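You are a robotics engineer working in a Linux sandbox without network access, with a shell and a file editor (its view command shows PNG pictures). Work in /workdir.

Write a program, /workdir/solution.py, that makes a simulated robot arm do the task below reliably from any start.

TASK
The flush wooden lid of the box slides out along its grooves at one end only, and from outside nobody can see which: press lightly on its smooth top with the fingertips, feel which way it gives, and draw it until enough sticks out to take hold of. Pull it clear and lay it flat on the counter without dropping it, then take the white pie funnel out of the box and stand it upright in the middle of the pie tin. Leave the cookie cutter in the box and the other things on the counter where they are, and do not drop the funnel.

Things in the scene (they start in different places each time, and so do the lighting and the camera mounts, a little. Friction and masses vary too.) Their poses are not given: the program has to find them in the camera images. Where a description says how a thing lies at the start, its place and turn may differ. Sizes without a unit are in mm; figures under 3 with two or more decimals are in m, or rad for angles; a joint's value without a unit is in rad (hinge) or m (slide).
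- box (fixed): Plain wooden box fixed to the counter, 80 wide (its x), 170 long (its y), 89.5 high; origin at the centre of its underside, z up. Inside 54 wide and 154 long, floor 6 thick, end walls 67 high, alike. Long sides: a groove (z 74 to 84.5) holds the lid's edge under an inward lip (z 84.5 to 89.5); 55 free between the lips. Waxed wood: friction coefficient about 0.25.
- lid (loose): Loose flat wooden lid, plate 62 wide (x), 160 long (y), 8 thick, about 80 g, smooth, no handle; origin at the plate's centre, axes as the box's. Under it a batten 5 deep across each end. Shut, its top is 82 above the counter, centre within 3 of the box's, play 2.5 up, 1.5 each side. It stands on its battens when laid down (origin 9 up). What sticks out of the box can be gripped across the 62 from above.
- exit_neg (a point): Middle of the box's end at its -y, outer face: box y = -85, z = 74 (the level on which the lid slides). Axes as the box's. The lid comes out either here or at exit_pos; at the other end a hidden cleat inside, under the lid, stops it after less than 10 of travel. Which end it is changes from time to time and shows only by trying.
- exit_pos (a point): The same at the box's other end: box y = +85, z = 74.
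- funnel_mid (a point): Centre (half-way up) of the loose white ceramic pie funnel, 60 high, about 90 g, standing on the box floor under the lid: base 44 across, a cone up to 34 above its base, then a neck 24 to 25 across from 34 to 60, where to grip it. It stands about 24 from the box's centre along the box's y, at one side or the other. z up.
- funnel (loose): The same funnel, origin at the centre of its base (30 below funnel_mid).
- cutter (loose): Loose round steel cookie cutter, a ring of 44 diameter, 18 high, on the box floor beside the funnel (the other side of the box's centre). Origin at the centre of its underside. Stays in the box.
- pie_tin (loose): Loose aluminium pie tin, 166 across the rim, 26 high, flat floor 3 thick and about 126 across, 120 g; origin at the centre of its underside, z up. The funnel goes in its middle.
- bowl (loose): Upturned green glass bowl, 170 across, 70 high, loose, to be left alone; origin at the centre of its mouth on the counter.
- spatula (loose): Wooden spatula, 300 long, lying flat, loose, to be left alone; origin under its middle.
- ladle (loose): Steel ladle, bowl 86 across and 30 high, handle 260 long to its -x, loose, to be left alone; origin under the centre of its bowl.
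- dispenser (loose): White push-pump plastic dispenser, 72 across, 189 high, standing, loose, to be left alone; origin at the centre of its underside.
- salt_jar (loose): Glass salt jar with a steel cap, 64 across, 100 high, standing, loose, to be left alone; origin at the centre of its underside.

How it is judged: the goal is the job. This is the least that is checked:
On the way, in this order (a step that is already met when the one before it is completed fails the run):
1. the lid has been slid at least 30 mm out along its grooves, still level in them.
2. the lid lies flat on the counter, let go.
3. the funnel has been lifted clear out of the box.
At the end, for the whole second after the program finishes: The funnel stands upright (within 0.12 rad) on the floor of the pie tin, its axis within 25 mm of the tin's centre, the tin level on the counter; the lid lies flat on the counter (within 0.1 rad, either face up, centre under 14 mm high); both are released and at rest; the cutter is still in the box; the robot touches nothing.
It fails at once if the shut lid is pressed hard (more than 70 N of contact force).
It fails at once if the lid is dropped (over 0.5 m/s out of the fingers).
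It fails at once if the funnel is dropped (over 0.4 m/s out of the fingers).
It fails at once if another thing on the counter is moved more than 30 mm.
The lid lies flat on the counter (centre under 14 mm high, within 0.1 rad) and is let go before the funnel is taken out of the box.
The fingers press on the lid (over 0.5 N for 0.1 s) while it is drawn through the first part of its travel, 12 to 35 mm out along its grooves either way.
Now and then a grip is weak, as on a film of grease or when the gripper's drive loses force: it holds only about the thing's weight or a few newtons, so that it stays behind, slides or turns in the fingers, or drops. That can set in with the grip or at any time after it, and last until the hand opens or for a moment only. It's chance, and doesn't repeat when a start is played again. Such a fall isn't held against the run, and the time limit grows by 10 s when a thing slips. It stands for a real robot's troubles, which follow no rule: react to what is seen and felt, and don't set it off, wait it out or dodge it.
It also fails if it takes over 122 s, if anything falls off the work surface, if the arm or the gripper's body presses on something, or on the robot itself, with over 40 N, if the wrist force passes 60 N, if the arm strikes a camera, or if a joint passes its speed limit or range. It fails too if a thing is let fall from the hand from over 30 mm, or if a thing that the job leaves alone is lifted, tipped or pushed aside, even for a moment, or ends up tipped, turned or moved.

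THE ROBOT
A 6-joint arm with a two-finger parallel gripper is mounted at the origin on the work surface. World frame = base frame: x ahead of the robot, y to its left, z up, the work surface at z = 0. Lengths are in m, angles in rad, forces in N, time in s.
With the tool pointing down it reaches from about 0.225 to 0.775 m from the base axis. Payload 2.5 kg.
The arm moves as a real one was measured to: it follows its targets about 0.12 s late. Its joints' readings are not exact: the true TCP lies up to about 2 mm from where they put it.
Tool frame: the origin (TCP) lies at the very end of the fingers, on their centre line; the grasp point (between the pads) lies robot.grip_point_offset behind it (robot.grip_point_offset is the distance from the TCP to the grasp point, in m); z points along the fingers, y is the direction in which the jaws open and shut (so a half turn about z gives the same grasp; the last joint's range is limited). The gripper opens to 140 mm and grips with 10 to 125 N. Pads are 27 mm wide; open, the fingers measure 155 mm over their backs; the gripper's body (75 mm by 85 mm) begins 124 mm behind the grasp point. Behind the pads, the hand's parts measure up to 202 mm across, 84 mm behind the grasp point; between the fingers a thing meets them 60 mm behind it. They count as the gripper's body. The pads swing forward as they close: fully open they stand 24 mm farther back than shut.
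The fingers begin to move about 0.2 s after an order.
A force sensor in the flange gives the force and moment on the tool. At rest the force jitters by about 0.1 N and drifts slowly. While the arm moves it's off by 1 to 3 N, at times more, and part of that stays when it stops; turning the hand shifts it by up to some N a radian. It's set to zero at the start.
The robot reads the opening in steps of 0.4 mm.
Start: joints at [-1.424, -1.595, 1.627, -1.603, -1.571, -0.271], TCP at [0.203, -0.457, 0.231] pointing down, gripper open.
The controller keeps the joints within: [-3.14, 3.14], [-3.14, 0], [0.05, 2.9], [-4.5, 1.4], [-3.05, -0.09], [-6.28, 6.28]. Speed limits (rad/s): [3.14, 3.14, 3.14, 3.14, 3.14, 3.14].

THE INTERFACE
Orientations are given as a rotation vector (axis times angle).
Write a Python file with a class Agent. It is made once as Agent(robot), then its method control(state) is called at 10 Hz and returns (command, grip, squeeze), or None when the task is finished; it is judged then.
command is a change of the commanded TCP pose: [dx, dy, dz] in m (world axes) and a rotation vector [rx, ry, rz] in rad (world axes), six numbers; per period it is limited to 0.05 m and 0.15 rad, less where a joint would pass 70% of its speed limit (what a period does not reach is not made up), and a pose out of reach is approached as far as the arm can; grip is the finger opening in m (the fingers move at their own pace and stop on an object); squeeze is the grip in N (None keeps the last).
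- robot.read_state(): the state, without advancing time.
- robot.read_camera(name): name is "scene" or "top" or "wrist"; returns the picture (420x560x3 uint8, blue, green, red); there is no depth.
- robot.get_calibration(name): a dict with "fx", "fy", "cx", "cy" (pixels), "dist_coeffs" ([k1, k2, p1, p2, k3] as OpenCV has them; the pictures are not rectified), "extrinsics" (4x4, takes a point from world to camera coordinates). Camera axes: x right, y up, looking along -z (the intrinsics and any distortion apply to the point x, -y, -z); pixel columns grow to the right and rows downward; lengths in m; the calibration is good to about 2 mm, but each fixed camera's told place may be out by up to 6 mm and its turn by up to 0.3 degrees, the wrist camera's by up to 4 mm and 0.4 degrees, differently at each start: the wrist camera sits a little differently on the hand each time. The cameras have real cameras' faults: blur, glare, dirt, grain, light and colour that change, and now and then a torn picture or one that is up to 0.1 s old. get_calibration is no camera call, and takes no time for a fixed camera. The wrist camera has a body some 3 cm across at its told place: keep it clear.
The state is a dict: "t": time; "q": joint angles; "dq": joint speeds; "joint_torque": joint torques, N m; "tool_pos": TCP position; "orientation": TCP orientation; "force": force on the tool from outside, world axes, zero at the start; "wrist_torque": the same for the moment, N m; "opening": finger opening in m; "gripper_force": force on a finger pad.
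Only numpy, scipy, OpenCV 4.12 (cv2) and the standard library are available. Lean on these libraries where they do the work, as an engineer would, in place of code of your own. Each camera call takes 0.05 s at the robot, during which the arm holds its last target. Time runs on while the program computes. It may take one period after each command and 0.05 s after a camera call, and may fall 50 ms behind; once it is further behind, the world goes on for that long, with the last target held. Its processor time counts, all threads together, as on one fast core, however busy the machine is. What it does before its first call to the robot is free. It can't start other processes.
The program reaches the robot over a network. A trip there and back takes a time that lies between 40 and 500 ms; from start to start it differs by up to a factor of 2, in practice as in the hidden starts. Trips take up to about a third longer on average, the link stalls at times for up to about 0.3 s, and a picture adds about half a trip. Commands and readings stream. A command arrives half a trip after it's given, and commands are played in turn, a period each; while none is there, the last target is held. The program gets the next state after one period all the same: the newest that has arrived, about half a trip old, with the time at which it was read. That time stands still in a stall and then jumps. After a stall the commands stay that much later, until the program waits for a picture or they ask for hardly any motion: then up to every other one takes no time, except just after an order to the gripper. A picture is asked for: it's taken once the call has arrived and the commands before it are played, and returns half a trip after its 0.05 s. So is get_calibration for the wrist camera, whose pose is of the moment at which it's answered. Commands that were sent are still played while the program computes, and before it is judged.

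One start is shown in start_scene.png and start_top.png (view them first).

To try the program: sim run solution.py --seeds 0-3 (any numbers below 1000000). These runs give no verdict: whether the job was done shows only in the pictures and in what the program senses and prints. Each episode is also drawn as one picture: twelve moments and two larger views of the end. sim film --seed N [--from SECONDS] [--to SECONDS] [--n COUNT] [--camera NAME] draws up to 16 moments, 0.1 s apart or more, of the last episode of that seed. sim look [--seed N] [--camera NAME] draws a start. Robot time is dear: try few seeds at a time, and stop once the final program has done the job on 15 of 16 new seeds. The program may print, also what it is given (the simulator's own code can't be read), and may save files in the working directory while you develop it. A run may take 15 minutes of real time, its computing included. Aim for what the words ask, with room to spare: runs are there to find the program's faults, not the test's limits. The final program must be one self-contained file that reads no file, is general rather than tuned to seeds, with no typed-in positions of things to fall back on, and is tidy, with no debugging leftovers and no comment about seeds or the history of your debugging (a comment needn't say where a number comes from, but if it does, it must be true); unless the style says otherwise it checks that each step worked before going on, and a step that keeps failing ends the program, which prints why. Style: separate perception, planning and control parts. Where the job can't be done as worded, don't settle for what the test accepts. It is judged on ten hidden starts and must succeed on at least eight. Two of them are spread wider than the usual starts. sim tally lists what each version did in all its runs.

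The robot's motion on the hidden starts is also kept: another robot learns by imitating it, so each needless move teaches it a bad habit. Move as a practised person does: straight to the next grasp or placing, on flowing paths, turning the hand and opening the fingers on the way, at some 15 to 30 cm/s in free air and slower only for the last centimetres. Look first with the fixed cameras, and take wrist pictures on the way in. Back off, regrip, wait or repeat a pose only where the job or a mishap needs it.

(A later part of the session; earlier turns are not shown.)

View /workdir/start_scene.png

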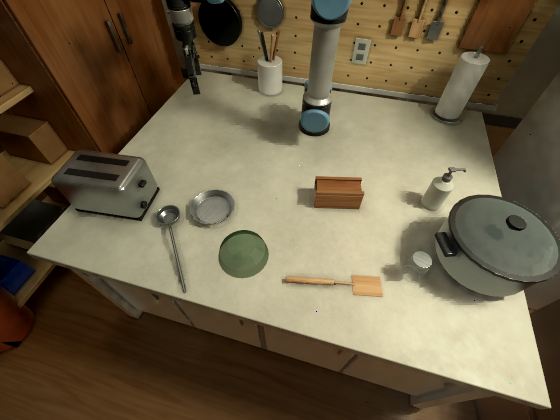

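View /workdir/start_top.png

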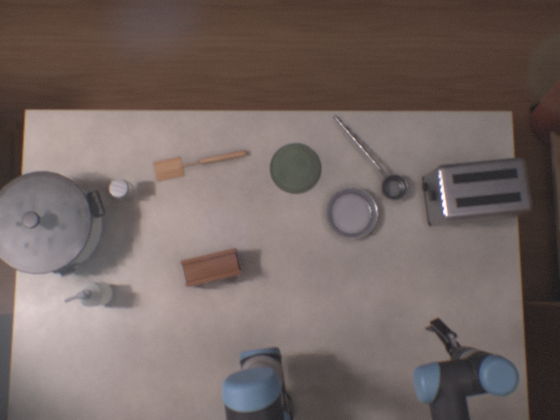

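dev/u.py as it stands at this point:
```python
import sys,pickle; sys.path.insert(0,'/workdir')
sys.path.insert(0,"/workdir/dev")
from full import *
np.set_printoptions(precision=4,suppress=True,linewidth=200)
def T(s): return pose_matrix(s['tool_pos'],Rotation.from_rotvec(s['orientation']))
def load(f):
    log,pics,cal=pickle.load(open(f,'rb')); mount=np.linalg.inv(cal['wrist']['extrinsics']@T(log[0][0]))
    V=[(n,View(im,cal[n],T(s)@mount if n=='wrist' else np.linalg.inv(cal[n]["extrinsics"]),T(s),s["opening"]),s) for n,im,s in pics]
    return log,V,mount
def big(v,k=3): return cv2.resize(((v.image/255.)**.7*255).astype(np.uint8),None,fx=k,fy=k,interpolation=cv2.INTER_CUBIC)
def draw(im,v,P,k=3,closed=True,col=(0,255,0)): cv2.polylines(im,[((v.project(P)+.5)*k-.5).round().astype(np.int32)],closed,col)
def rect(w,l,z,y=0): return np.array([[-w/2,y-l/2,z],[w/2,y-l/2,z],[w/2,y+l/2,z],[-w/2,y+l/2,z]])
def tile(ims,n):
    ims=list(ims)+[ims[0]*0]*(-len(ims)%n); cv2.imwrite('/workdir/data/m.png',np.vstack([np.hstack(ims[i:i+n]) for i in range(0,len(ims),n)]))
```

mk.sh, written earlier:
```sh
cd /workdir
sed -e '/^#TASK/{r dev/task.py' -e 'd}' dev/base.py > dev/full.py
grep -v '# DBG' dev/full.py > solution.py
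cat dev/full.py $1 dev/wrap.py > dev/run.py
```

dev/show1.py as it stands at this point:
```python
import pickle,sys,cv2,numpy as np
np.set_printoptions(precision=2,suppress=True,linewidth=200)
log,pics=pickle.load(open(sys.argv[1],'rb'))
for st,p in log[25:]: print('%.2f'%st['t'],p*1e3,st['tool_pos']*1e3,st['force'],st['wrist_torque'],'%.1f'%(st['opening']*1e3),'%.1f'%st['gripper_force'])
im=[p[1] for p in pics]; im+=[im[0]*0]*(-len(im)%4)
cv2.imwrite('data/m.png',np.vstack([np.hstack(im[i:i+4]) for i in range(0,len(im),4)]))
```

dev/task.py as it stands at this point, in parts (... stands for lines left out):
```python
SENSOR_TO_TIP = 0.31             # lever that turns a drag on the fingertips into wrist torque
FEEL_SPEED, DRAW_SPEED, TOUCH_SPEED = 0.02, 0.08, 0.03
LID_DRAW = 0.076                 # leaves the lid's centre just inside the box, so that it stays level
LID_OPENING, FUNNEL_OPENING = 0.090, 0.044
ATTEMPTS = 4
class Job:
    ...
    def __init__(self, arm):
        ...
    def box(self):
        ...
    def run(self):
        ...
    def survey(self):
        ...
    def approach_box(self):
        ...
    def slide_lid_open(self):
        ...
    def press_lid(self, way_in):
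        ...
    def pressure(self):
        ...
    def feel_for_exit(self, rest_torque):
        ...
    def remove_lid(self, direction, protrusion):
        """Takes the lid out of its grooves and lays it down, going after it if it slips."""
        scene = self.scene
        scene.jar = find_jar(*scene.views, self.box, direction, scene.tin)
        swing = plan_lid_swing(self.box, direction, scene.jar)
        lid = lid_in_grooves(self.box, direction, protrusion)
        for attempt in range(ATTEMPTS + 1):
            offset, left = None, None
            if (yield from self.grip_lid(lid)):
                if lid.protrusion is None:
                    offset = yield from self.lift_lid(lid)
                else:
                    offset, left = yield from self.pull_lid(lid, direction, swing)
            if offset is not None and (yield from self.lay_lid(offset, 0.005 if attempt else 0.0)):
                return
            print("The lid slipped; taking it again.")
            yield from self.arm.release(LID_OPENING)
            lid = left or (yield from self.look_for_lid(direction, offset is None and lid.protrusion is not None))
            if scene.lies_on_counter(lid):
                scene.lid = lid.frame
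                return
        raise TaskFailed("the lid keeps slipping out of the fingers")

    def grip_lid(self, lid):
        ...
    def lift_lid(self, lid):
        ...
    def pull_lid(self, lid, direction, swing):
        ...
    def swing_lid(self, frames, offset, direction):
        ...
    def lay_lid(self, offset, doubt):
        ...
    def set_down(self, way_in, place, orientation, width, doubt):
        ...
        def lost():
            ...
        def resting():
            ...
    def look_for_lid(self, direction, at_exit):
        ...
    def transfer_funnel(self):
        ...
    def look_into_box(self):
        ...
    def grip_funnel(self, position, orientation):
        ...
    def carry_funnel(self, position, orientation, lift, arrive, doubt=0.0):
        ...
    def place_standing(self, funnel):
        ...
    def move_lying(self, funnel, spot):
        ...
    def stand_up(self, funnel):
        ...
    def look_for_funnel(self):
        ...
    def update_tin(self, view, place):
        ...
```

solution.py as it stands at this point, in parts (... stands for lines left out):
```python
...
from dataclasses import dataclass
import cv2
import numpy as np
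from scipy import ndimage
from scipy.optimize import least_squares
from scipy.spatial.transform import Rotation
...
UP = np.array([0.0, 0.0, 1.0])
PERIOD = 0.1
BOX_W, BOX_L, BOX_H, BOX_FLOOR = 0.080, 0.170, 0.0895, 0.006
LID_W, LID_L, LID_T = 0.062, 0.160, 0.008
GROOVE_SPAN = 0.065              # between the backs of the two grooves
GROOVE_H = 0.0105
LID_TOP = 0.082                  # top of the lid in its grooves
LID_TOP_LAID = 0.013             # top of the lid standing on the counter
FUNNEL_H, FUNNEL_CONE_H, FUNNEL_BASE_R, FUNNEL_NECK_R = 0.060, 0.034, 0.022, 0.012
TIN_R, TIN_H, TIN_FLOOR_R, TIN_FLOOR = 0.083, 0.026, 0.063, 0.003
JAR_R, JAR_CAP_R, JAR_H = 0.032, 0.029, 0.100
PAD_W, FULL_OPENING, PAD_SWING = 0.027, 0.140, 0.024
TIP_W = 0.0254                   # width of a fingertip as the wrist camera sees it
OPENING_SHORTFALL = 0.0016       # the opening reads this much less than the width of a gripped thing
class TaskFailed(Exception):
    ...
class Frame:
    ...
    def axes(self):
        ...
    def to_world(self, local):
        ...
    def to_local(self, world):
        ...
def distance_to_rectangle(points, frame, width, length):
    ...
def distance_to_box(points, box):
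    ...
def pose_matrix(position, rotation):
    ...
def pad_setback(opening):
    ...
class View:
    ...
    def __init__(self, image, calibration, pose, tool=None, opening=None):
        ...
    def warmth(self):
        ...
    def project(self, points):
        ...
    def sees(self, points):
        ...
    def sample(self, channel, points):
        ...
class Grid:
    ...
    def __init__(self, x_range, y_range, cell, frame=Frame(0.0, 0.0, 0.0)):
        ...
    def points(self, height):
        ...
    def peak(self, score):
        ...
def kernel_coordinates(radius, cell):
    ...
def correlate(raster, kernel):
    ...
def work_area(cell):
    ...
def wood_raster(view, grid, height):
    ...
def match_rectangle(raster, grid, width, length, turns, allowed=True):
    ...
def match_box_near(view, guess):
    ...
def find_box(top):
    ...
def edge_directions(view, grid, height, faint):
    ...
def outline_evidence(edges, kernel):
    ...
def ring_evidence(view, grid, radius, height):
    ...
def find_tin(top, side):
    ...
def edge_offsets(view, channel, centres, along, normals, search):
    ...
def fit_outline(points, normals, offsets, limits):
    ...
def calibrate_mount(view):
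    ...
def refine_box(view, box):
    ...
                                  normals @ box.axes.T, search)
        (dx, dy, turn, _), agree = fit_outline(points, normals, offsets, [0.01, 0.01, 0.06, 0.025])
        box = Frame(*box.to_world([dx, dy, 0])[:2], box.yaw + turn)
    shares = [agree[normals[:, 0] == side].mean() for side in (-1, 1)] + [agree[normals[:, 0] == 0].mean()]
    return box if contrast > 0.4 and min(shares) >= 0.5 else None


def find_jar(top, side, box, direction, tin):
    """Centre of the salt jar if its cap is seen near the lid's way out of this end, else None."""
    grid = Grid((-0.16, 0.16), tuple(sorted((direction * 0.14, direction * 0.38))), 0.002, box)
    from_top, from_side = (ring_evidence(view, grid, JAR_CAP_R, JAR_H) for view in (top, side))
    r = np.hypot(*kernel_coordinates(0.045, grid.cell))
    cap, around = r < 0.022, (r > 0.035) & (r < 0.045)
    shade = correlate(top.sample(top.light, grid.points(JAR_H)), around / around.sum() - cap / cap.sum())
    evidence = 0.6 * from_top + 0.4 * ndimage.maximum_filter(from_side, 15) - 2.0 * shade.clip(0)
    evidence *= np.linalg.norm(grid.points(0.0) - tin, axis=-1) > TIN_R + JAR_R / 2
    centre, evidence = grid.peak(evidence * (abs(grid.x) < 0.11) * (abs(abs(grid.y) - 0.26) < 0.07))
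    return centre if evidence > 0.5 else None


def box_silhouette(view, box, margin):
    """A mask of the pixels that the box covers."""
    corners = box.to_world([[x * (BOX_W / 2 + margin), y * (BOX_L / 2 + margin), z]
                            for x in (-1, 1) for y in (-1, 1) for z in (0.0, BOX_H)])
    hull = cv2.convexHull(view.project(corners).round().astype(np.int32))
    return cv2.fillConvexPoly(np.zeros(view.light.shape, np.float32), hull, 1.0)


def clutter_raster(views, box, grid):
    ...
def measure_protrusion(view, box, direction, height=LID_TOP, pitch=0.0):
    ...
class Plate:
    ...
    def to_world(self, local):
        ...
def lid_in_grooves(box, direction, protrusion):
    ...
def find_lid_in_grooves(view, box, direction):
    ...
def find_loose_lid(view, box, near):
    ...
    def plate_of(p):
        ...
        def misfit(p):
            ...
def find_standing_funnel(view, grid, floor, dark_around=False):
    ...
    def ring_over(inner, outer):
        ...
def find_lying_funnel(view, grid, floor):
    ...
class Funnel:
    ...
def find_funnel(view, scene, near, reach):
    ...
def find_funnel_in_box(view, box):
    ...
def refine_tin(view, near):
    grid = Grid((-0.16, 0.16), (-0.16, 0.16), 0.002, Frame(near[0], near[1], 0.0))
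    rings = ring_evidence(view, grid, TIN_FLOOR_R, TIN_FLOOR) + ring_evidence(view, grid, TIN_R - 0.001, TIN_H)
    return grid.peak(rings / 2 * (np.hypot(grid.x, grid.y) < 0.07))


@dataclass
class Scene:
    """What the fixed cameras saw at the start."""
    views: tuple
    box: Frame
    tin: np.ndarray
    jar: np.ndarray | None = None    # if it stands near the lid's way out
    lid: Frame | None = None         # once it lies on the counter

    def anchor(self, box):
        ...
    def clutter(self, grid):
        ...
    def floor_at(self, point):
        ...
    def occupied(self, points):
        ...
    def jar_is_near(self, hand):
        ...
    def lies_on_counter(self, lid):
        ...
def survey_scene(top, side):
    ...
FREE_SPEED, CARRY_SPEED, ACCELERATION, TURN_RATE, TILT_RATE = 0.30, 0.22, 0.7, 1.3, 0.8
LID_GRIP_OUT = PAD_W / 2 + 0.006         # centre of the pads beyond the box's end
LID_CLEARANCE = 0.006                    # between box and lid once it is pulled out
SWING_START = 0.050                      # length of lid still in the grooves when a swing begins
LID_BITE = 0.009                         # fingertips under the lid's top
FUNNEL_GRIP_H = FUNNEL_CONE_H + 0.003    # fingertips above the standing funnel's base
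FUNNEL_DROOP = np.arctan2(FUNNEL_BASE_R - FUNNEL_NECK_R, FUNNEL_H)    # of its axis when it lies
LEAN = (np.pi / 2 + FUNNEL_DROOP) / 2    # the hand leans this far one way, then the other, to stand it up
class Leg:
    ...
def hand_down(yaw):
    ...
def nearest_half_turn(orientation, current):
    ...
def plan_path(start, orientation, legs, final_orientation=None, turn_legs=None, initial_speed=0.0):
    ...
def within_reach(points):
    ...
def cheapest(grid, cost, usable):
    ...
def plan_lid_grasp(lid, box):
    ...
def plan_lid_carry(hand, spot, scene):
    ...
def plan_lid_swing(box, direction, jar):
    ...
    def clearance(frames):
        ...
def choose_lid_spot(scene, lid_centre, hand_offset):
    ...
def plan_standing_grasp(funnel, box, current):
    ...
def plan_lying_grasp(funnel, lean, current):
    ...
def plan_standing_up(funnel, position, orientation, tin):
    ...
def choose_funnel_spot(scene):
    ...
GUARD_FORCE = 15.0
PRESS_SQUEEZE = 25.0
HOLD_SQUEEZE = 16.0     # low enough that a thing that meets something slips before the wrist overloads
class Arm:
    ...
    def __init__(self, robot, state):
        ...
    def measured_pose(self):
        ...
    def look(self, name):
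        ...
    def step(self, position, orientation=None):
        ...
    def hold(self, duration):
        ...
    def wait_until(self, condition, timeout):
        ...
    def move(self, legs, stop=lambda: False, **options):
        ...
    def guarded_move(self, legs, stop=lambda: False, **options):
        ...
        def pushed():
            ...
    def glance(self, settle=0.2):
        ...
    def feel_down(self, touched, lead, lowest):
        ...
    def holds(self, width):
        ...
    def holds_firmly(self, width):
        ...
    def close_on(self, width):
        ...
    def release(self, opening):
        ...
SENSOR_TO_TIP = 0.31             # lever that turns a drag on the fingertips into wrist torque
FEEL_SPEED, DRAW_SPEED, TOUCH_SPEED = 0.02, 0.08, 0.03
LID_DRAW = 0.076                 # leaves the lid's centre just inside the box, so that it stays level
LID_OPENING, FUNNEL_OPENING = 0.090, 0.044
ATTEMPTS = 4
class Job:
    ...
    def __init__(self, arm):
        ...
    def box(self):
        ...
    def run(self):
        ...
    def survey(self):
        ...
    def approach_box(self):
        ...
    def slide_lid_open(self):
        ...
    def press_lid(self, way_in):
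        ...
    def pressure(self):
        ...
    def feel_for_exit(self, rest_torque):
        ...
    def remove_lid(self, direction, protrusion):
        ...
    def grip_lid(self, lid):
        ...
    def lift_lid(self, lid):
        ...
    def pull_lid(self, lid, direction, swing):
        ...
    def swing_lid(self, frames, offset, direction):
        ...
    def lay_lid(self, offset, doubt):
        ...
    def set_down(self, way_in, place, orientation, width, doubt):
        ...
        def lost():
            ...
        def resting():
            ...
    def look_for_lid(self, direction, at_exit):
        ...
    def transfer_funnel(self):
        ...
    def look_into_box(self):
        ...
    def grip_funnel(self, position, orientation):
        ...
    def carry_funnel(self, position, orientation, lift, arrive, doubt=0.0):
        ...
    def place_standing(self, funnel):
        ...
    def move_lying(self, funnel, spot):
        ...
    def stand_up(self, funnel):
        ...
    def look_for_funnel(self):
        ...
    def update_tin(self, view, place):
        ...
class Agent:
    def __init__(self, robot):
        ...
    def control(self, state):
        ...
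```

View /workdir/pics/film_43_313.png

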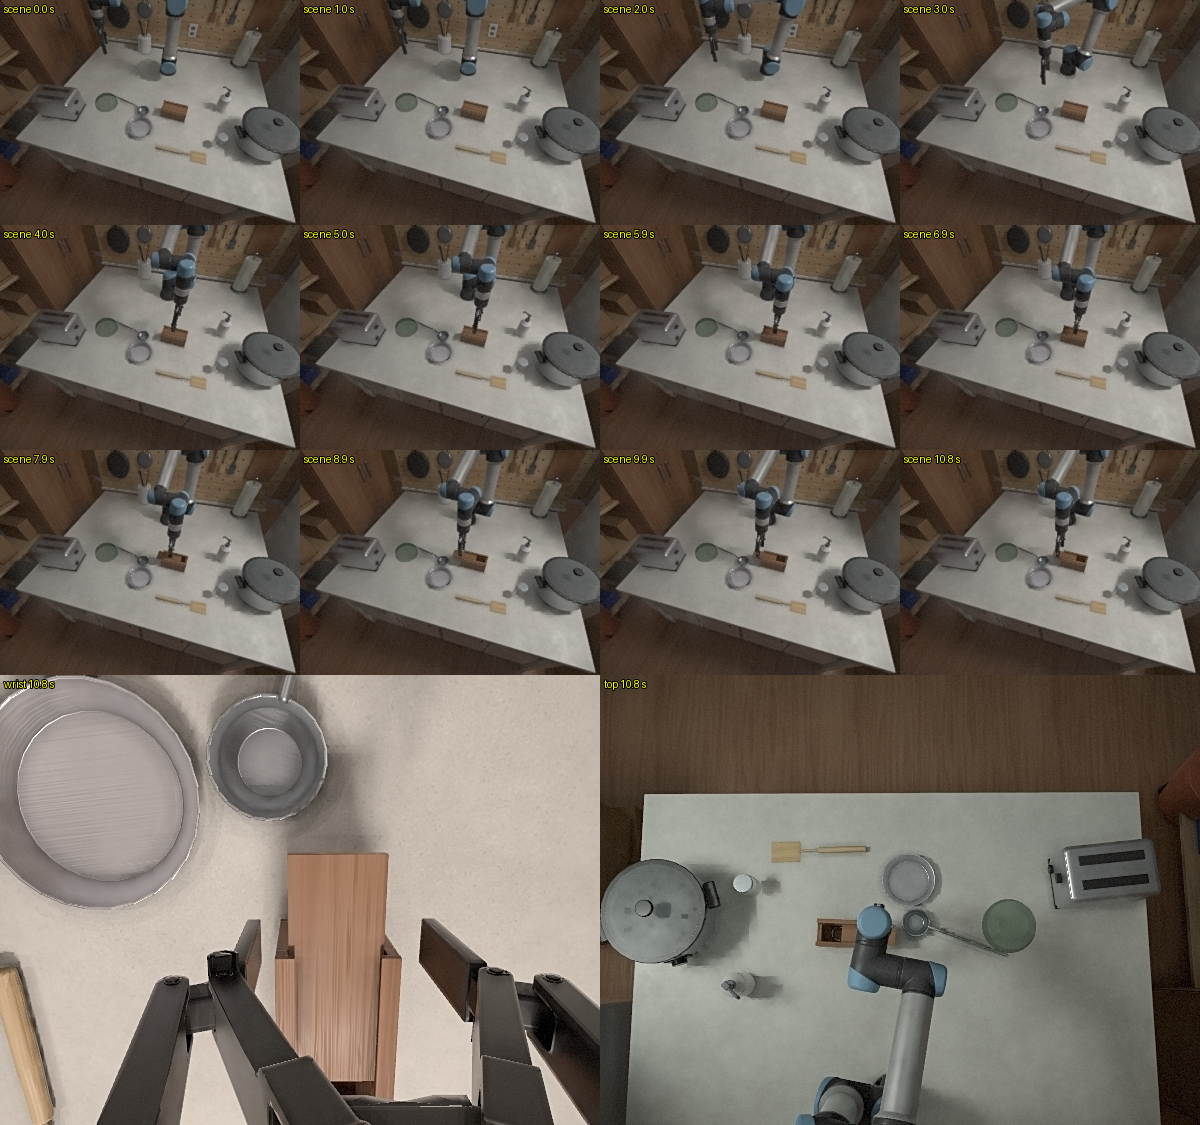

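```bash
cd /workdir && cat dev/probe.py; ls data/p*.pkl data/e*.pkl; grep -l find_jar dev/g*.py; cat $(grep -l find_jar dev/g*.py | tail -1); ls data/scene_* | tr '\n' ' '
```

```bash
cd /workdir && python3 - <<'E'
import cv2,numpy as np,glob,re
fs=sorted(glob.glob('data/top_*.png'),key=lambda f:int(re.findall(r'\d+',f)[0]))
ims=[]
for f in fs:
    im=cv2.imread(f); im=cv2.resize(im,(560,420))[100:340,40:520]; im=((im/255.)**.7*255).astype(np.uint8); im=cv2.resize(im,(220,110),interpolation=cv2.INTER_AREA)
    cv2.putText(im,re.findall(r'\d+',f)[0],(2,12),0,.45,(0,0,255)); ims.append(im)
cv2.imwrite('data/m.png',np.vstack([np.hstack(ims[i:i+8]) for i in range(0,120,8)]))
E
```

View /workdir/data/m.png

```text
import numpy as np, cv2, pickle, time, os, glob
class Agent:
    def __init__(s, robot):
        s.r=robot
        print([a for a in dir(robot) if not a.startswith('_')], robot.grip_point_offset)
    def control(s, st):
        d={'st':st}
        for n in ('scene','top','wrist'):
            d[n]=s.r.read_camera(n); d[n+'_c']=s.r.get_calibration(n)
            print(n,d[n+'_c'], s.r.read_state()['t'])
        print(st)
        k=len(glob.glob('/workdir/data/p*.pkl'))
        pickle.dump(d,open('/workdir/data/p%d.pkl'%k,'wb'))
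        return None
data/e0.pkl
data/p0.pkl
dev/g4.py
dev/g8.py
from u import *
import glob
d=pickle.load(open('data/p0.pkl','rb'))
def V(n,s): return View(cv2.imread(f'data/{n}_{s}.png'),d[n+'_c'],np.linalg.inv(d[n+'_c']['extrinsics']))
for s in list(range(2,42))+[48,49,76,86,104,106]:
    t=V('top',s);w=V('scene',s); b,_=find_box(t); print(s,end=' '); find_jar(t,w,b,1);  print('     ',end=' ');find_jar(t,w,b,-1)
log,pics=pickle.load(open('data/e0.pkl','rb'))
t,w=[View(p[1],p[2],np.linalg.inv(p[2]['extrinsics'])) for p in pics[:2]]; b,_=find_box(t); j=find_jar(t,w,b,1); print(); plan_lid_swing(b,1,j)
data/scene_10.png data/scene_104.png data/scene_106.png data/scene_11.png data/scene_12.png data/scene_13.png data/scene_14.png data/scene_15.png data/scene_16.png data/scene_17.png data/scene_18.png data/scene_19.png data/scene_2.png data/scene_20.png data/scene_21.png data/scene_22.png data/scene_23.png data/scene_24.png data/scene_25.png data/scene_26.png data/scene_27.png data/scene_28.png data/scene_29.png data/scene_3.png data/scene_30.png data/scene_31.png data/scene_32.png data/scene_33.png data/scene_34.png data/scene_35.png data/scene_36.png data/scene_37.png data/scene_38.png data/scene_39.png data/scene_4.png data/scene_40.png data/scene_41.png data/scene_48.png data/scene_49.png data/scene_5.png data/scene_6.png data/scene_7.png data/scene_76.png data/scene_8.png data/scene_86.png data/scene_9.png
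```

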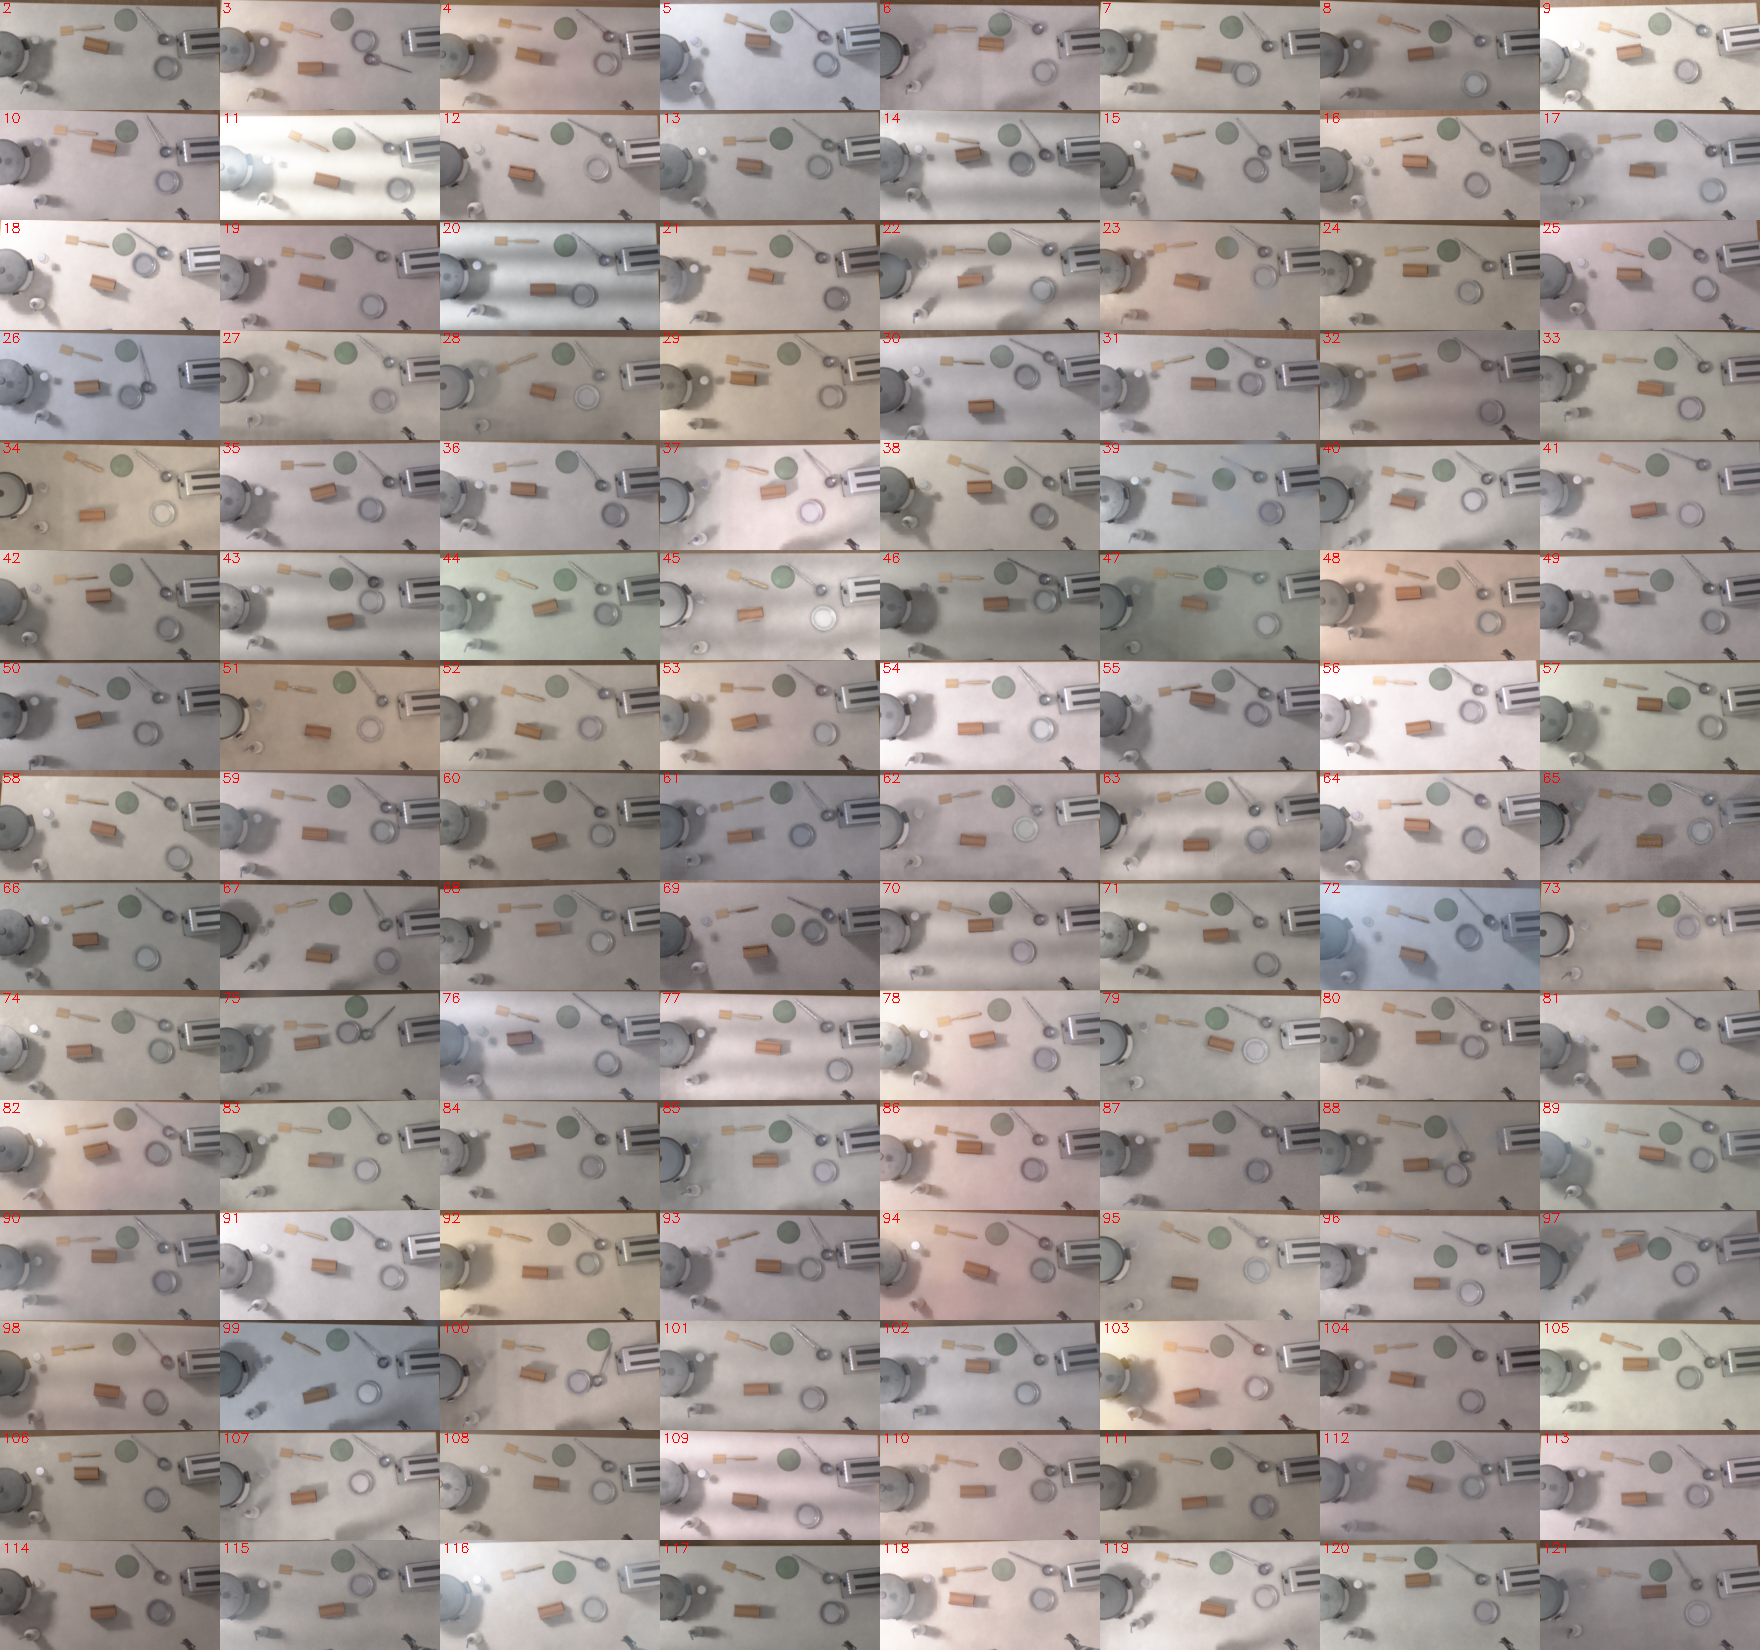

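```bash
cd /workdir && cat > dev/snap.py <<'E'
import pickle
class Agent:
    def __init__(s, robot): s.r=robot
    def control(s, st):
        d={n:(s.r.read_camera(n),s.r.get_calibration(n)) for n in ('top','scene')}
        f='/workdir/data/s_%06d.pkl'%int(abs(d['top'][1]['extrinsics'][0,3])*1e8%1e6); print(f)
        pickle.dump(d,open(f,'wb'))
E
sim run dev/snap.py --seeds 313,26,75,88,100,76,106 | grep -E "^seed.*ran|data/"
cat > dev/t3.py <<'E'
from u import *
import glob,os
P=[]
for f in sorted(glob.glob('data/s_*.pkl'),key=os.path.getmtime):
    d=pickle.load(open(f,'rb')); P.append((f,*[View(d[n][0],d[n][1],np.linalg.inv(d[n][1]['extrinsics'])) for n in ('top','scene')]))
for f in sorted(glob.glob('data/r_*.pkl'),key=os.path.getmtime):
    log,V,m=load(f); P.append((f,V[0][1],V[1][1]))
if __name__=='__main__':
  for f,top,side in P:
    tin,_=find_tin(top,side)
    grid=Grid((0.2,0.85),(-0.55,0.55),0.002)
    ft,fs=(ring_evidence(v,grid,JAR_CAP_R,JAR_H) for v in (top,side))
    r = np.hypot(*kernel_coordinates(0.045, grid.cell))
    cap, around = r < 0.022, (r > 0.035) & (r < 0.045)
    shade = correlate(top.sample(top.light, grid.points(JAR_H)), around / around.sum() - cap / cap.sum())
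    fs=ndimage.maximum_filter(fs,15)
    wide=ndimage.maximum_filter(ring_evidence(top,grid,0.039,JAR_H),7)
    e=(0.6*ft+0.4*fs-2*shade.clip(0))*(np.linalg.norm(grid.points(0.0) - tin, axis=-1) > TIN_R + JAR_R / 2)
    out=f[-10:-4]
    for m in ((grid.y>0.25)&(grid.x>0.5),grid.y<0.25):
        i=(e*m).argmax(); out+=' | (%.2f %.2f) e %.2f top %.2f side %.2f shade %.2f wide %.2f'%tuple(a.flat[i] for a in (grid.x,grid.y,e,ft,fs,shade,wide))
    print(out)
E
python3 dev/t3.py
```

```text
seed 313: ran (2.04 s)
    /workdir/data/s_903156.pkl
seed 26: ran (2.18 s)
    /workdir/data/s_728560.pkl
seed 75: ran (2.33 s)
    /workdir/data/s_174903.pkl
seed 88: ran (1.97 s)
    /workdir/data/s_704331.pkl
seed 100: ran (2.24 s)
    /workdir/data/s_805782.pkl
seed 76: ran (2.08 s)
    /workdir/data/s_105892.pkl
seed 106: ran (2.0 s)
    /workdir/data/s_441835.pkl
903156 | (0.64 0.46) e 0.88 top 0.87 side 0.90 shade -0.51 wide 0.32 | (0.52 -0.06) e 0.53 top 0.80 side 0.13 shade -0.07 wide 0.85
704331 | (0.65 0.44) e 0.95 top 0.97 side 0.93 shade -0.44 wide 0.59 | (0.54 -0.26) e 0.46 top 0.59 side 0.25 shade -0.07 wide 0.73
728560 | (0.61 0.44) e 0.85 top 0.95 side 0.70 shade -0.52 wide 0.48 | (0.54 -0.25) e 0.41 top 0.59 side 0.14 shade -0.03 wide 0.75
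174903 | (0.67 0.47) e 0.89 top 0.83 side 0.97 shade -0.32 wide 0.30 | (0.63 -0.25) e 0.45 top 0.71 side 0.07 shade -0.08 wide 0.69
441835 | (0.68 0.46) e 0.86 top 0.96 side 0.71 shade -0.47 wide 0.45 | (0.68 -0.38) e 0.47 top 0.59 side 0.29 shade -0.05 wide 0.72
105892 | (0.65 0.35) e 0.45 top 0.17 side 0.87 shade -0.04 wide 0.13 | (0.79 -0.36) e 0.44 top 0.32 side 0.63 shade -0.17 wide 0.29
805782 | (0.67 0.44) e 0.64 top 0.44 side 0.94 shade -0.05 wide 0.26 | (0.51 -0.35) e 0.45 top 0.68 side 0.10 shade -0.08 wide 0.69
403717 | (0.63 0.44) e 0.95 top 0.98 side 0.90 shade -0.54 wide 0.56 | (0.54 -0.27) e 0.44 top 0.56 side 0.25 shade -0.03 wide 0.68
305819 | (0.67 0.48) e 0.68 top 0.60 side 0.80 shade -0.27 wide 0.27 | (0.68 -0.39) e 0.48 top 0.50 side 0.43 shade -0.00 wide 0.79
847560 | (0.67 0.49) e 0.85 top 0.90 side 0.76 shade -0.38 wide 0.53 | (0.63 -0.38) e 0.48 top 0.68 side 0.20 shade 0.00 wide 0.84
357540 | (0.63 0.46) e 0.41 top 0.88 side 0.88 shade 0.23 wide 0.54 | (0.79 -0.30) e 0.48 top 0.27 side 0.80 shade -0.15 wide 0.21
079968 | (0.65 0.47) e 0.90 top 0.91 side 0.88 shade -0.32 wide 0.46 | (0.61 -0.54) e 0.46 top 0.41 side 0.54 shade -0.21 wide 0.19
652204 | (0.63 0.45) e 0.95 top 0.96 side 0.93 shade -0.48 wide 0.53 | (0.66 -0.37) e 0.43 top 0.61 side 0.15 shade -0.00 wide 0.75
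096830 | (0.69 0.46) e 0.78 top 0.67 side 0.95 shade -0.10 wide 0.21 | (0.64 -0.40) e 0.49 top 0.65 side 0.30 shade 0.01 wide 0.81
710957 | (0.65 0.45) e 0.49 top 0.38 side 0.92 shade 0.05 wide 0.22 | (0.75 -0.35) e 0.39 top 0.63 side 0.09 shade 0.01 wide 0.79
328887 | (0.68 0.47) e 0.65 top 0.51 side 0.85 shade -0.06 wide 0.26 | (0.73 -0.41) e 0.45 top 0.58 side 0.27 shade -0.08 wide 0.46
392416 | (0.67 0.44) e 0.79 top 0.92 side 0.60 shade -0.37 wide 0.42 | (0.69 -0.41) e 0.52 top 0.61 side 0.40 shade -0.05 wide 0.53
742616 | (0.67 0.48) e 0.58 top 0.54 side 0.65 shade -0.09 wide 0.20 | (0.72 -0.39) e 0.47 top 0.60 side 0.27 shade -0.06 wide 0.61
661746 | (0.66 0.42) e 0.59 top 0.72 side 0.39 shade -0.19 wide 0.24 | (0.66 -0.41) e 0.47 top 0.57 side 0.32 shade -0.00 wide 0.72
193405 | (0.65 0.43) e 0.57 top 0.67 side 0.41 shade -0.21 wide 0.37 | (0.70 -0.39) e 0.44 top 0.54 side 0.30 shade -0.00 wide 0.77
290878 | (0.68 0.50) e 0.93 top 0.89 side 0.98 shade -0.39 wide 0.43 | (0.63 -0.36) e 0.50 top 0.75 side 0.13 shade -0.03 wide 0.79
176866 | (0.64 0.43) e 0.96 top 0.97 side 0.94 shade -0.46 wide 0.61 | (0.72 -0.29) e 0.43 top 0.31 side 0.60 shade -0.08 wide 0.06
954923 | (0.68 0.43) e 0.81 top 0.94 side 0.63 shade -0.39 wide 0.48 | (0.67 -0.34) e 0.48 top 0.71 side 0.21 shade 0.01 wide 0.85
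881274 | (0.65 0.45) e 0.85 top 0.84 side 0.86 shade -0.38 wide 0.40 | (0.61 -0.54) e 0.52 top 0.46 side 0.61 shade -0.15 wide 0.27
631182 | (0.66 0.49) e 0.97 top 0.97 side 0.98 shade -0.52 wide 0.57 | (0.65 -0.40) e 0.48 top 0.68 side 0.18 shade -0.09 wide 0.80
320525 | (0.66 0.46) e 0.93 top 0.90 side 0.98 shade -0.29 wide 0.35 | (0.67 -0.39) e 0.48 top 0.64 side 0.24 shade -0.01 wide 0.78
088782 | (0.64 0.44) e 0.48 top 0.58 side 0.89 shade 0.11 wide 0.20 | (0.61 -0.51) e 0.35 top 0.20 side 0.58 shade -0.10 wide 0.22
995731 | (0.61 0.42) e 0.67 top 0.53 side 0.88 shade -0.20 wide 0.19 | (0.66 -0.41) e 0.43 top 0.54 side 0.27 shade -0.07 wide 0.55
243455 | (0.61 0.44) e 0.96 top 0.99 side 0.91 shade -0.64 wide 0.61 | (0.71 -0.39) e 0.44 top 0.60 side 0.20 shade -0.02 wide 0.72
795322 | (0.61 0.45) e 0.93 top 0.94 side 0.93 shade -0.28 wide 0.50 | (0.73 -0.39) e 0.50 top 0.67 side 0.25 shade -0.00 wide 0.81
```

```bash
cd /workdir && python3 - <<'E'
s=open('dev/base.py').read()
i=s.index('def find_jar('); j=s.index('def box_silhouette')
s=s[:i]+'''def find_jar(top, side, tin):
    """Centre of the salt jar, or None.

    Its cap is a light disc that both cameras see at the jar's height.  From above, the bottom of
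    the ladle looks much the same, but it has a rim round it.
    """
    grid = Grid((0.20, 0.85), (-0.56, 0.56), 0.002)
    from_top, from_side = (ring_evidence(view, grid, JAR_CAP_R, JAR_H) for view in (top, side))
    rim = ndimage.maximum_filter(ring_evidence(top, grid, JAR_CAP_R + 0.01, JAR_H), 7)
    r = np.hypot(*kernel_coordinates(0.045, grid.cell))
    cap, around = r < 0.022, (r > 0.035) & (r < 0.045)
    shade = correlate(top.sample(top.light, grid.points(JAR_H)), around / around.sum() - cap / cap.sum())
    evidence = (from_top + ndimage.maximum_filter(from_side, 15)) / 2 - shade.clip(0) - (rim - 0.7 * from_top).clip(0)
    centre, evidence = grid.peak(evidence * (np.hypot(grid.x - tin[0], grid.y - tin[1]) > TIN_R + JAR_R / 2))
    print("jar", centre, round(evidence, 2))  # DBG
    return centre if evidence > 0.5 else None


'''+s[j:]
s=s.replace('''    jar: np.ndarray | None = None    # if it stands near the lid's way out
    lid: Frame | None = None         # once it lies on the counter
''','''    jar: np.ndarray | None = None
    lid: Frame | None = None    # once it lies on the counter
''')
open('dev/base.py','w').write(s)
s=open('dev/task.py').read()
s=s.replace("find_jar(*scene.views, self.box, direction, scene.tin)","find_jar(*scene.views, scene.tin)")
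open('dev/task.py','w').write(s)
E
sh dev/mk.sh; cat > dev/t4.py <<'E'
from t3 import *
import time,re
for f,top,side in P:
    tin,_=find_tin(top,side); t=time.process_time(); print(f[-10:-4],end=' '); j=find_jar(top,side,tin); t=time.process_time()-t
print('time',t)
d=pickle.load(open('data/p0.pkl','rb'))
def V(n,s): return View(cv2.imread(f'data/{n}_{s}.png'),d[n+'_c'],np.linalg.inv(d[n+'_c']['extrinsics']))
for s in list(range(2,42))+[48,49,86,104]:
    t=V('top',s);w=V('scene',s); print(s,end=' '); find_jar(t,w,find_tin(t,w)[0])
E
python3 dev/t4.py
```

```text
903156 jar [0.64  0.458 0.   ] 0.89
704331 jar [0.652 0.436 0.   ] 0.95
728560 jar [0.606 0.436 0.   ] 0.82
174903 jar [0.67  0.474 0.   ] 0.9
441835 jar [0.676 0.458 0.   ] 0.83
105892 jar [0.648 0.356 0.   ] 0.51
805782 jar [0.666 0.436 0.   ] 0.69
403717 jar [0.632 0.442 0.   ] 0.94
305819 jar [0.674 0.478 0.   ] 0.7
847560 jar [0.672 0.486 0.   ] 0.83
357540 jar [0.63  0.462 0.   ] 0.64
079968 jar [0.65 0.47 0.  ] 0.89
652204 jar [0.63  0.448 0.   ] 0.94
096830 jar [0.694 0.46  0.   ] 0.81
710957 jar [0.654 0.452 0.   ] 0.6
328887 jar [0.682 0.47  0.   ] 0.68
392416 jar [0.668 0.444 0.   ] 0.76
742616 jar [0.666 0.478 0.   ] 0.59
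661746 jar [0.656 0.418 0.   ] 0.56
193405 jar [0.652 0.43  0.   ] 0.54
290878 jar [0.68  0.496 0.   ] 0.94
176866 jar [0.638 0.428 0.   ] 0.95
954923 jar [0.676 0.432 0.   ] 0.78
881274 jar [0.654 0.454 0.   ] 0.85
631182 jar [0.658 0.486 0.   ] 0.97
320525 jar [0.66  0.456 0.   ] 0.94
088782 jar [0.642 0.436 0.   ] 0.62
995731 jar [0.606 0.422 0.   ] 0.7
243455 jar [0.608 0.436 0.   ] 0.95
795322 jar [0.612 0.454 0.   ] 0.93
time 0.15143346900000054
2 jar [ 0.7   -0.312  0.   ] 0.44
3 jar [0.664 0.412 0.   ] 0.7
4 jar [0.69 0.44 0.  ] 0.65
5 jar [0.656 0.398 0.   ] 0.43
6 jar [0.646 0.444 0.   ] 0.57
7 jar [0.692 0.456 0.   ] 0.51
8 jar [0.646 0.456 0.   ] 0.86
9 jar [0.648 0.468 0.   ] 0.52
10 jar [0.672 0.48  0.   ] 0.58
11 jar [0.612 0.394 0.   ] 0.43
12 jar [0.688 0.462 0.   ] 0.68
13 jar [0.666 0.424 0.   ] 0.72
14 jar [0.686 0.446 0.   ] 0.55
15 jar [0.714 0.458 0.   ] 0.72
16 jar [0.592 0.372 0.   ] 0.43
17 jar [0.608 0.434 0.   ] 0.47
18 jar [ 0.788 -0.338  0.   ] 0.48
19 jar [0.664 0.45  0.   ] 0.89
20 jar [0.638 0.454 0.   ] 0.63
21 jar [0.614 0.474 0.   ] 0.65
22 jar [0.662 0.478 0.   ] 0.4
23 jar [0.706 0.508 0.   ] 0.53
24 jar [0.664 0.452 0.   ] 0.57
25 jar [0.664 0.438 0.   ] 0.45
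26 jar [0.63  0.412 0.   ] 0.48
27 jar [0.65 0.46 0.  ] 0.53
28 jar [0.668 0.47  0.   ] 0.56
29 jar [0.606 0.408 0.   ] 0.49
30 jar [0.676 0.468 0.   ] 0.52
31 jar [0.648 0.45  0.   ] 0.79
32 jar [0.648 0.446 0.   ] 0.63
33 jar [0.682 0.444 0.   ] 0.69
34 jar [0.626 0.416 0.   ] 0.36
35 jar [0.6   0.446 0.   ] 0.65
36 jar [0.642 0.446 0.   ] 0.54
37 jar [0.654 0.452 0.   ] 0.49
38 jar [0.676 0.452 0.   ] 0.47
39 jar [0.668 0.474 0.   ] 0.9
40 jar [0.696 0.512 0.   ] 0.55
41 jar [0.672 0.458 0.   ] 0.92
48 jar [0.694 0.44  0.   ] 0.54
49 jar [0.65  0.396 0.   ] 0.48
86 jar [0.652 0.46  0.   ] 0.61
104 jar [0.642 0.444 0.   ] 0.68
```

```bash
cd /workdir && sed -i 's/return centre if evidence > 0.5 else None/return centre if evidence > 0.45 else None/' dev/base.py && sh dev/mk.sh && sim run dev/run.py --seeds 313,29; sim tally | tail -1
```

```text
seed 313: ran (29.6 s, 0.58 s of it while the program computed)
  peaks (forces smoothed over 0.04 s; joint_speed as a share of its limit): {'wrist_N': 14.14, 'joint_speed': 0.34}
  printed:
    survey 0.494 0.148 -0.06 0.84 [ 0.665 -0.045  0.   ] 0.76
    /workdir/data/r_903156.pkl
    1.2:0.25/9 2.5:0.25/9 4.7:0.48/9 6.6:0.48/9 protrusion -1 0.068
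    jar [0.638 0.454 0.   ] 0.89
    pulled 0.16597001677880363 0.060799 20.23861438035965
    spot [-0.125      -0.24202998  0.        ] [ 0.35624828 -0.0927898   0.        ]
    set down True False -0.1 [-1.6  0.7  8.1] 15.1333
    in box [ 0.001 -0.024  0.006] 0.58
    set down False True 37.3 [ 0.2  0.1 -0.8] 20.5417
    The funnel slipped; looking for it.
    standing [0.49138079 0.12078222 0.006     ] 0.8
    funnel Funnel(base=array([0.49138079, 0.12078222, 0.006     ]), heading=None) [-0.170882    0.16998251  0.006     ] 21.35
    set down True False 0.6 [-0.   1.1  5.7] 26.35
    tin moved by [-2.00000000e-03  1.38777878e-16  0.00000000e+00] 0.63
    standing [ 0.66252991 -0.04826673  0.003     ] 0.94
    funnel Funnel(base=array([ 0.66252991, -0.04826673,  0.003     ]), heading=None) [0.00226712 0.00093356 0.003     ] 28.15
    Done: the lid lies on the counter and the funnel stands in the tin.
seed 29: ran (33.4 s, 0.29 s of it while the program computed)
  peaks (forces smoothed over 0.04 s; joint_speed as a share of its limit): {'wrist_N': 8.62, 'joint_speed': 0.45}
  printed:
    survey 0.617 0.18 -0.11 0.8 [ 0.492 -0.405  0.   ] 0.67
    /workdir/data/r_243455.pkl
    1.1:0.28/6 3.1:0.27/6 5.0:0.27/6 6.7:0.27/6 9.0:0.27/6 10.9:0.27/6 12.7:0.27/6 protrusion 1 0.0705
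    jar [0.616 0.442 0.   ] 0.95
    swing clearance 0.003614557728253767
    pulled 0.1129596810047213 0.060799 20.181285738945007
    spot [-0.125       0.09104032  0.        ] [0.51086641 0.28975814 0.        ]
    set down True False -0.2 [ 0.2 -2.2  6.5] 19.4917
    in box [1.65758313e-17 2.50000000e-02 6.00000000e-03] 0.69
    set down True False 0.0 [-4.4  2.8  5.7] 30.0
    tin moved by [-0.008 -0.004  0.   ] 0.5
    standing [ 0.50078761 -0.39966268  0.003     ] 0.81
    funnel Funnel(base=array([ 0.50078761, -0.39966268,  0.003     ]), heading=None) [0.0082089  0.00377471 0.003     ] 31.95
    Done: the lid lies on the counter and the funnel stands in the tin.
seed 29 drawn, picture: /workdir/pics/film_52_29.png
seed 313 drawn, picture: /workdir/pics/film_52_313.png
2 run
The program as it stands hasn't run.
```

View /workdir/pics/film_52_313.png

```bash
cd /workdir && sim tally | tail -3; sim run solution.py --seeds 400-403; sim tally | tail -1
```

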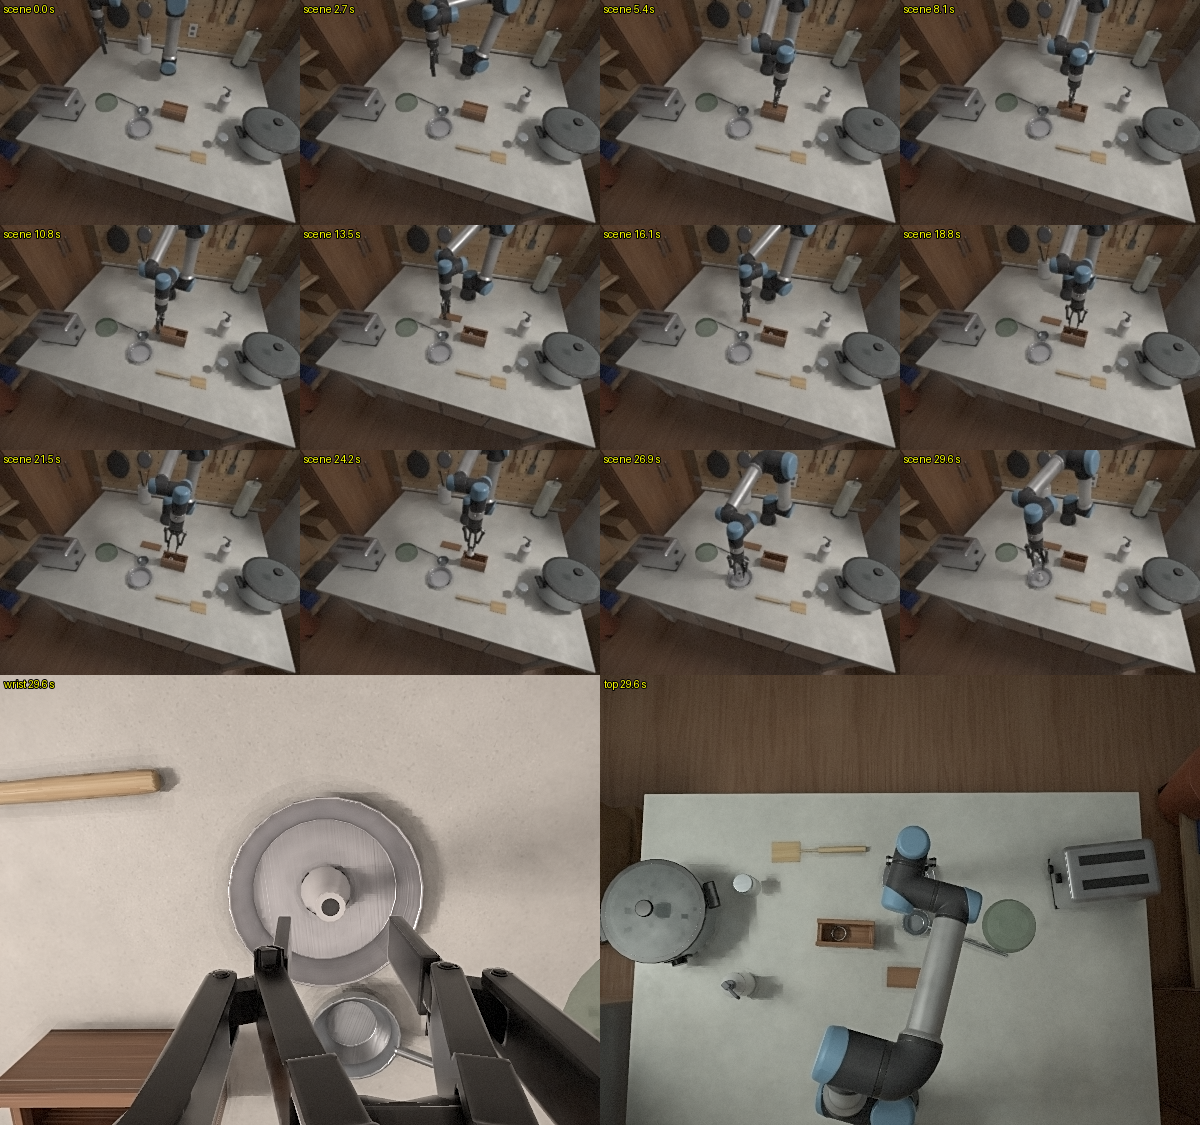

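```text
version 15, dev/snap.py: 7 runs, on seeds 26,75-76,88,100,106,313; peak wrist force 0 N, highest fall 0 mm, largest shift of a thing to be left alone 0 mm
version 16, dev/run.py: 2 runs, on seeds 29,313; peak wrist force 14 N, highest fall 0 mm, largest shift of a thing to be left alone 0 mm
The program as it stands hasn't run.
seed 400: ran (25.87 s, 0.53 s of it while the program computed)
  peaks (forces smoothed over 0.04 s; joint_speed as a share of its limit): {'wrist_N': 7.78, 'joint_speed': 0.49}
  printed:
    Done: the lid lies on the counter and the funnel stands in the tin.
seed 401: ran (27.64 s, 0.61 s of it while the program computed)
  peaks (forces smoothed over 0.04 s; joint_speed as a share of its limit): {'wrist_N': 12.5, 'joint_speed': 0.53}
  printed:
    Done: the lid lies on the counter and the funnel stands in the tin.
seed 402: ran (26.57 s, 0.4 s of it while the program computed)
  peaks (forces smoothed over 0.04 s; joint_speed as a share of its limit): {'wrist_N': 13.17, 'joint_speed': 0.51}
  printed:
    Done: the lid lies on the counter and the funnel stands in the tin.
seed 403: ran (27.47 s, 0.42 s of it while the program computed)
  peaks (forces smoothed over 0.04 s; joint_speed as a share of its limit): {'wrist_N': 10.47, 'joint_speed': 0.51}
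  printed:
    Done: the lid lies on the counter and the funnel stands in the tin.
seed 400 drawn, picture: /workdir/pics/film_56_400.png
seed 401 drawn, picture: /workdir/pics/film_56_401.png
seed 402 drawn, picture: /workdir/pics/film_56_402.png
seed 403 drawn, picture: /workdir/pics/film_56_403.png
4 run
version 17, solution.py as it stands: 4 runs, on seeds 400-403; peak wrist force 13 N, highest fall 0 mm, largest shift of a thing to be left alone 0 mm
```

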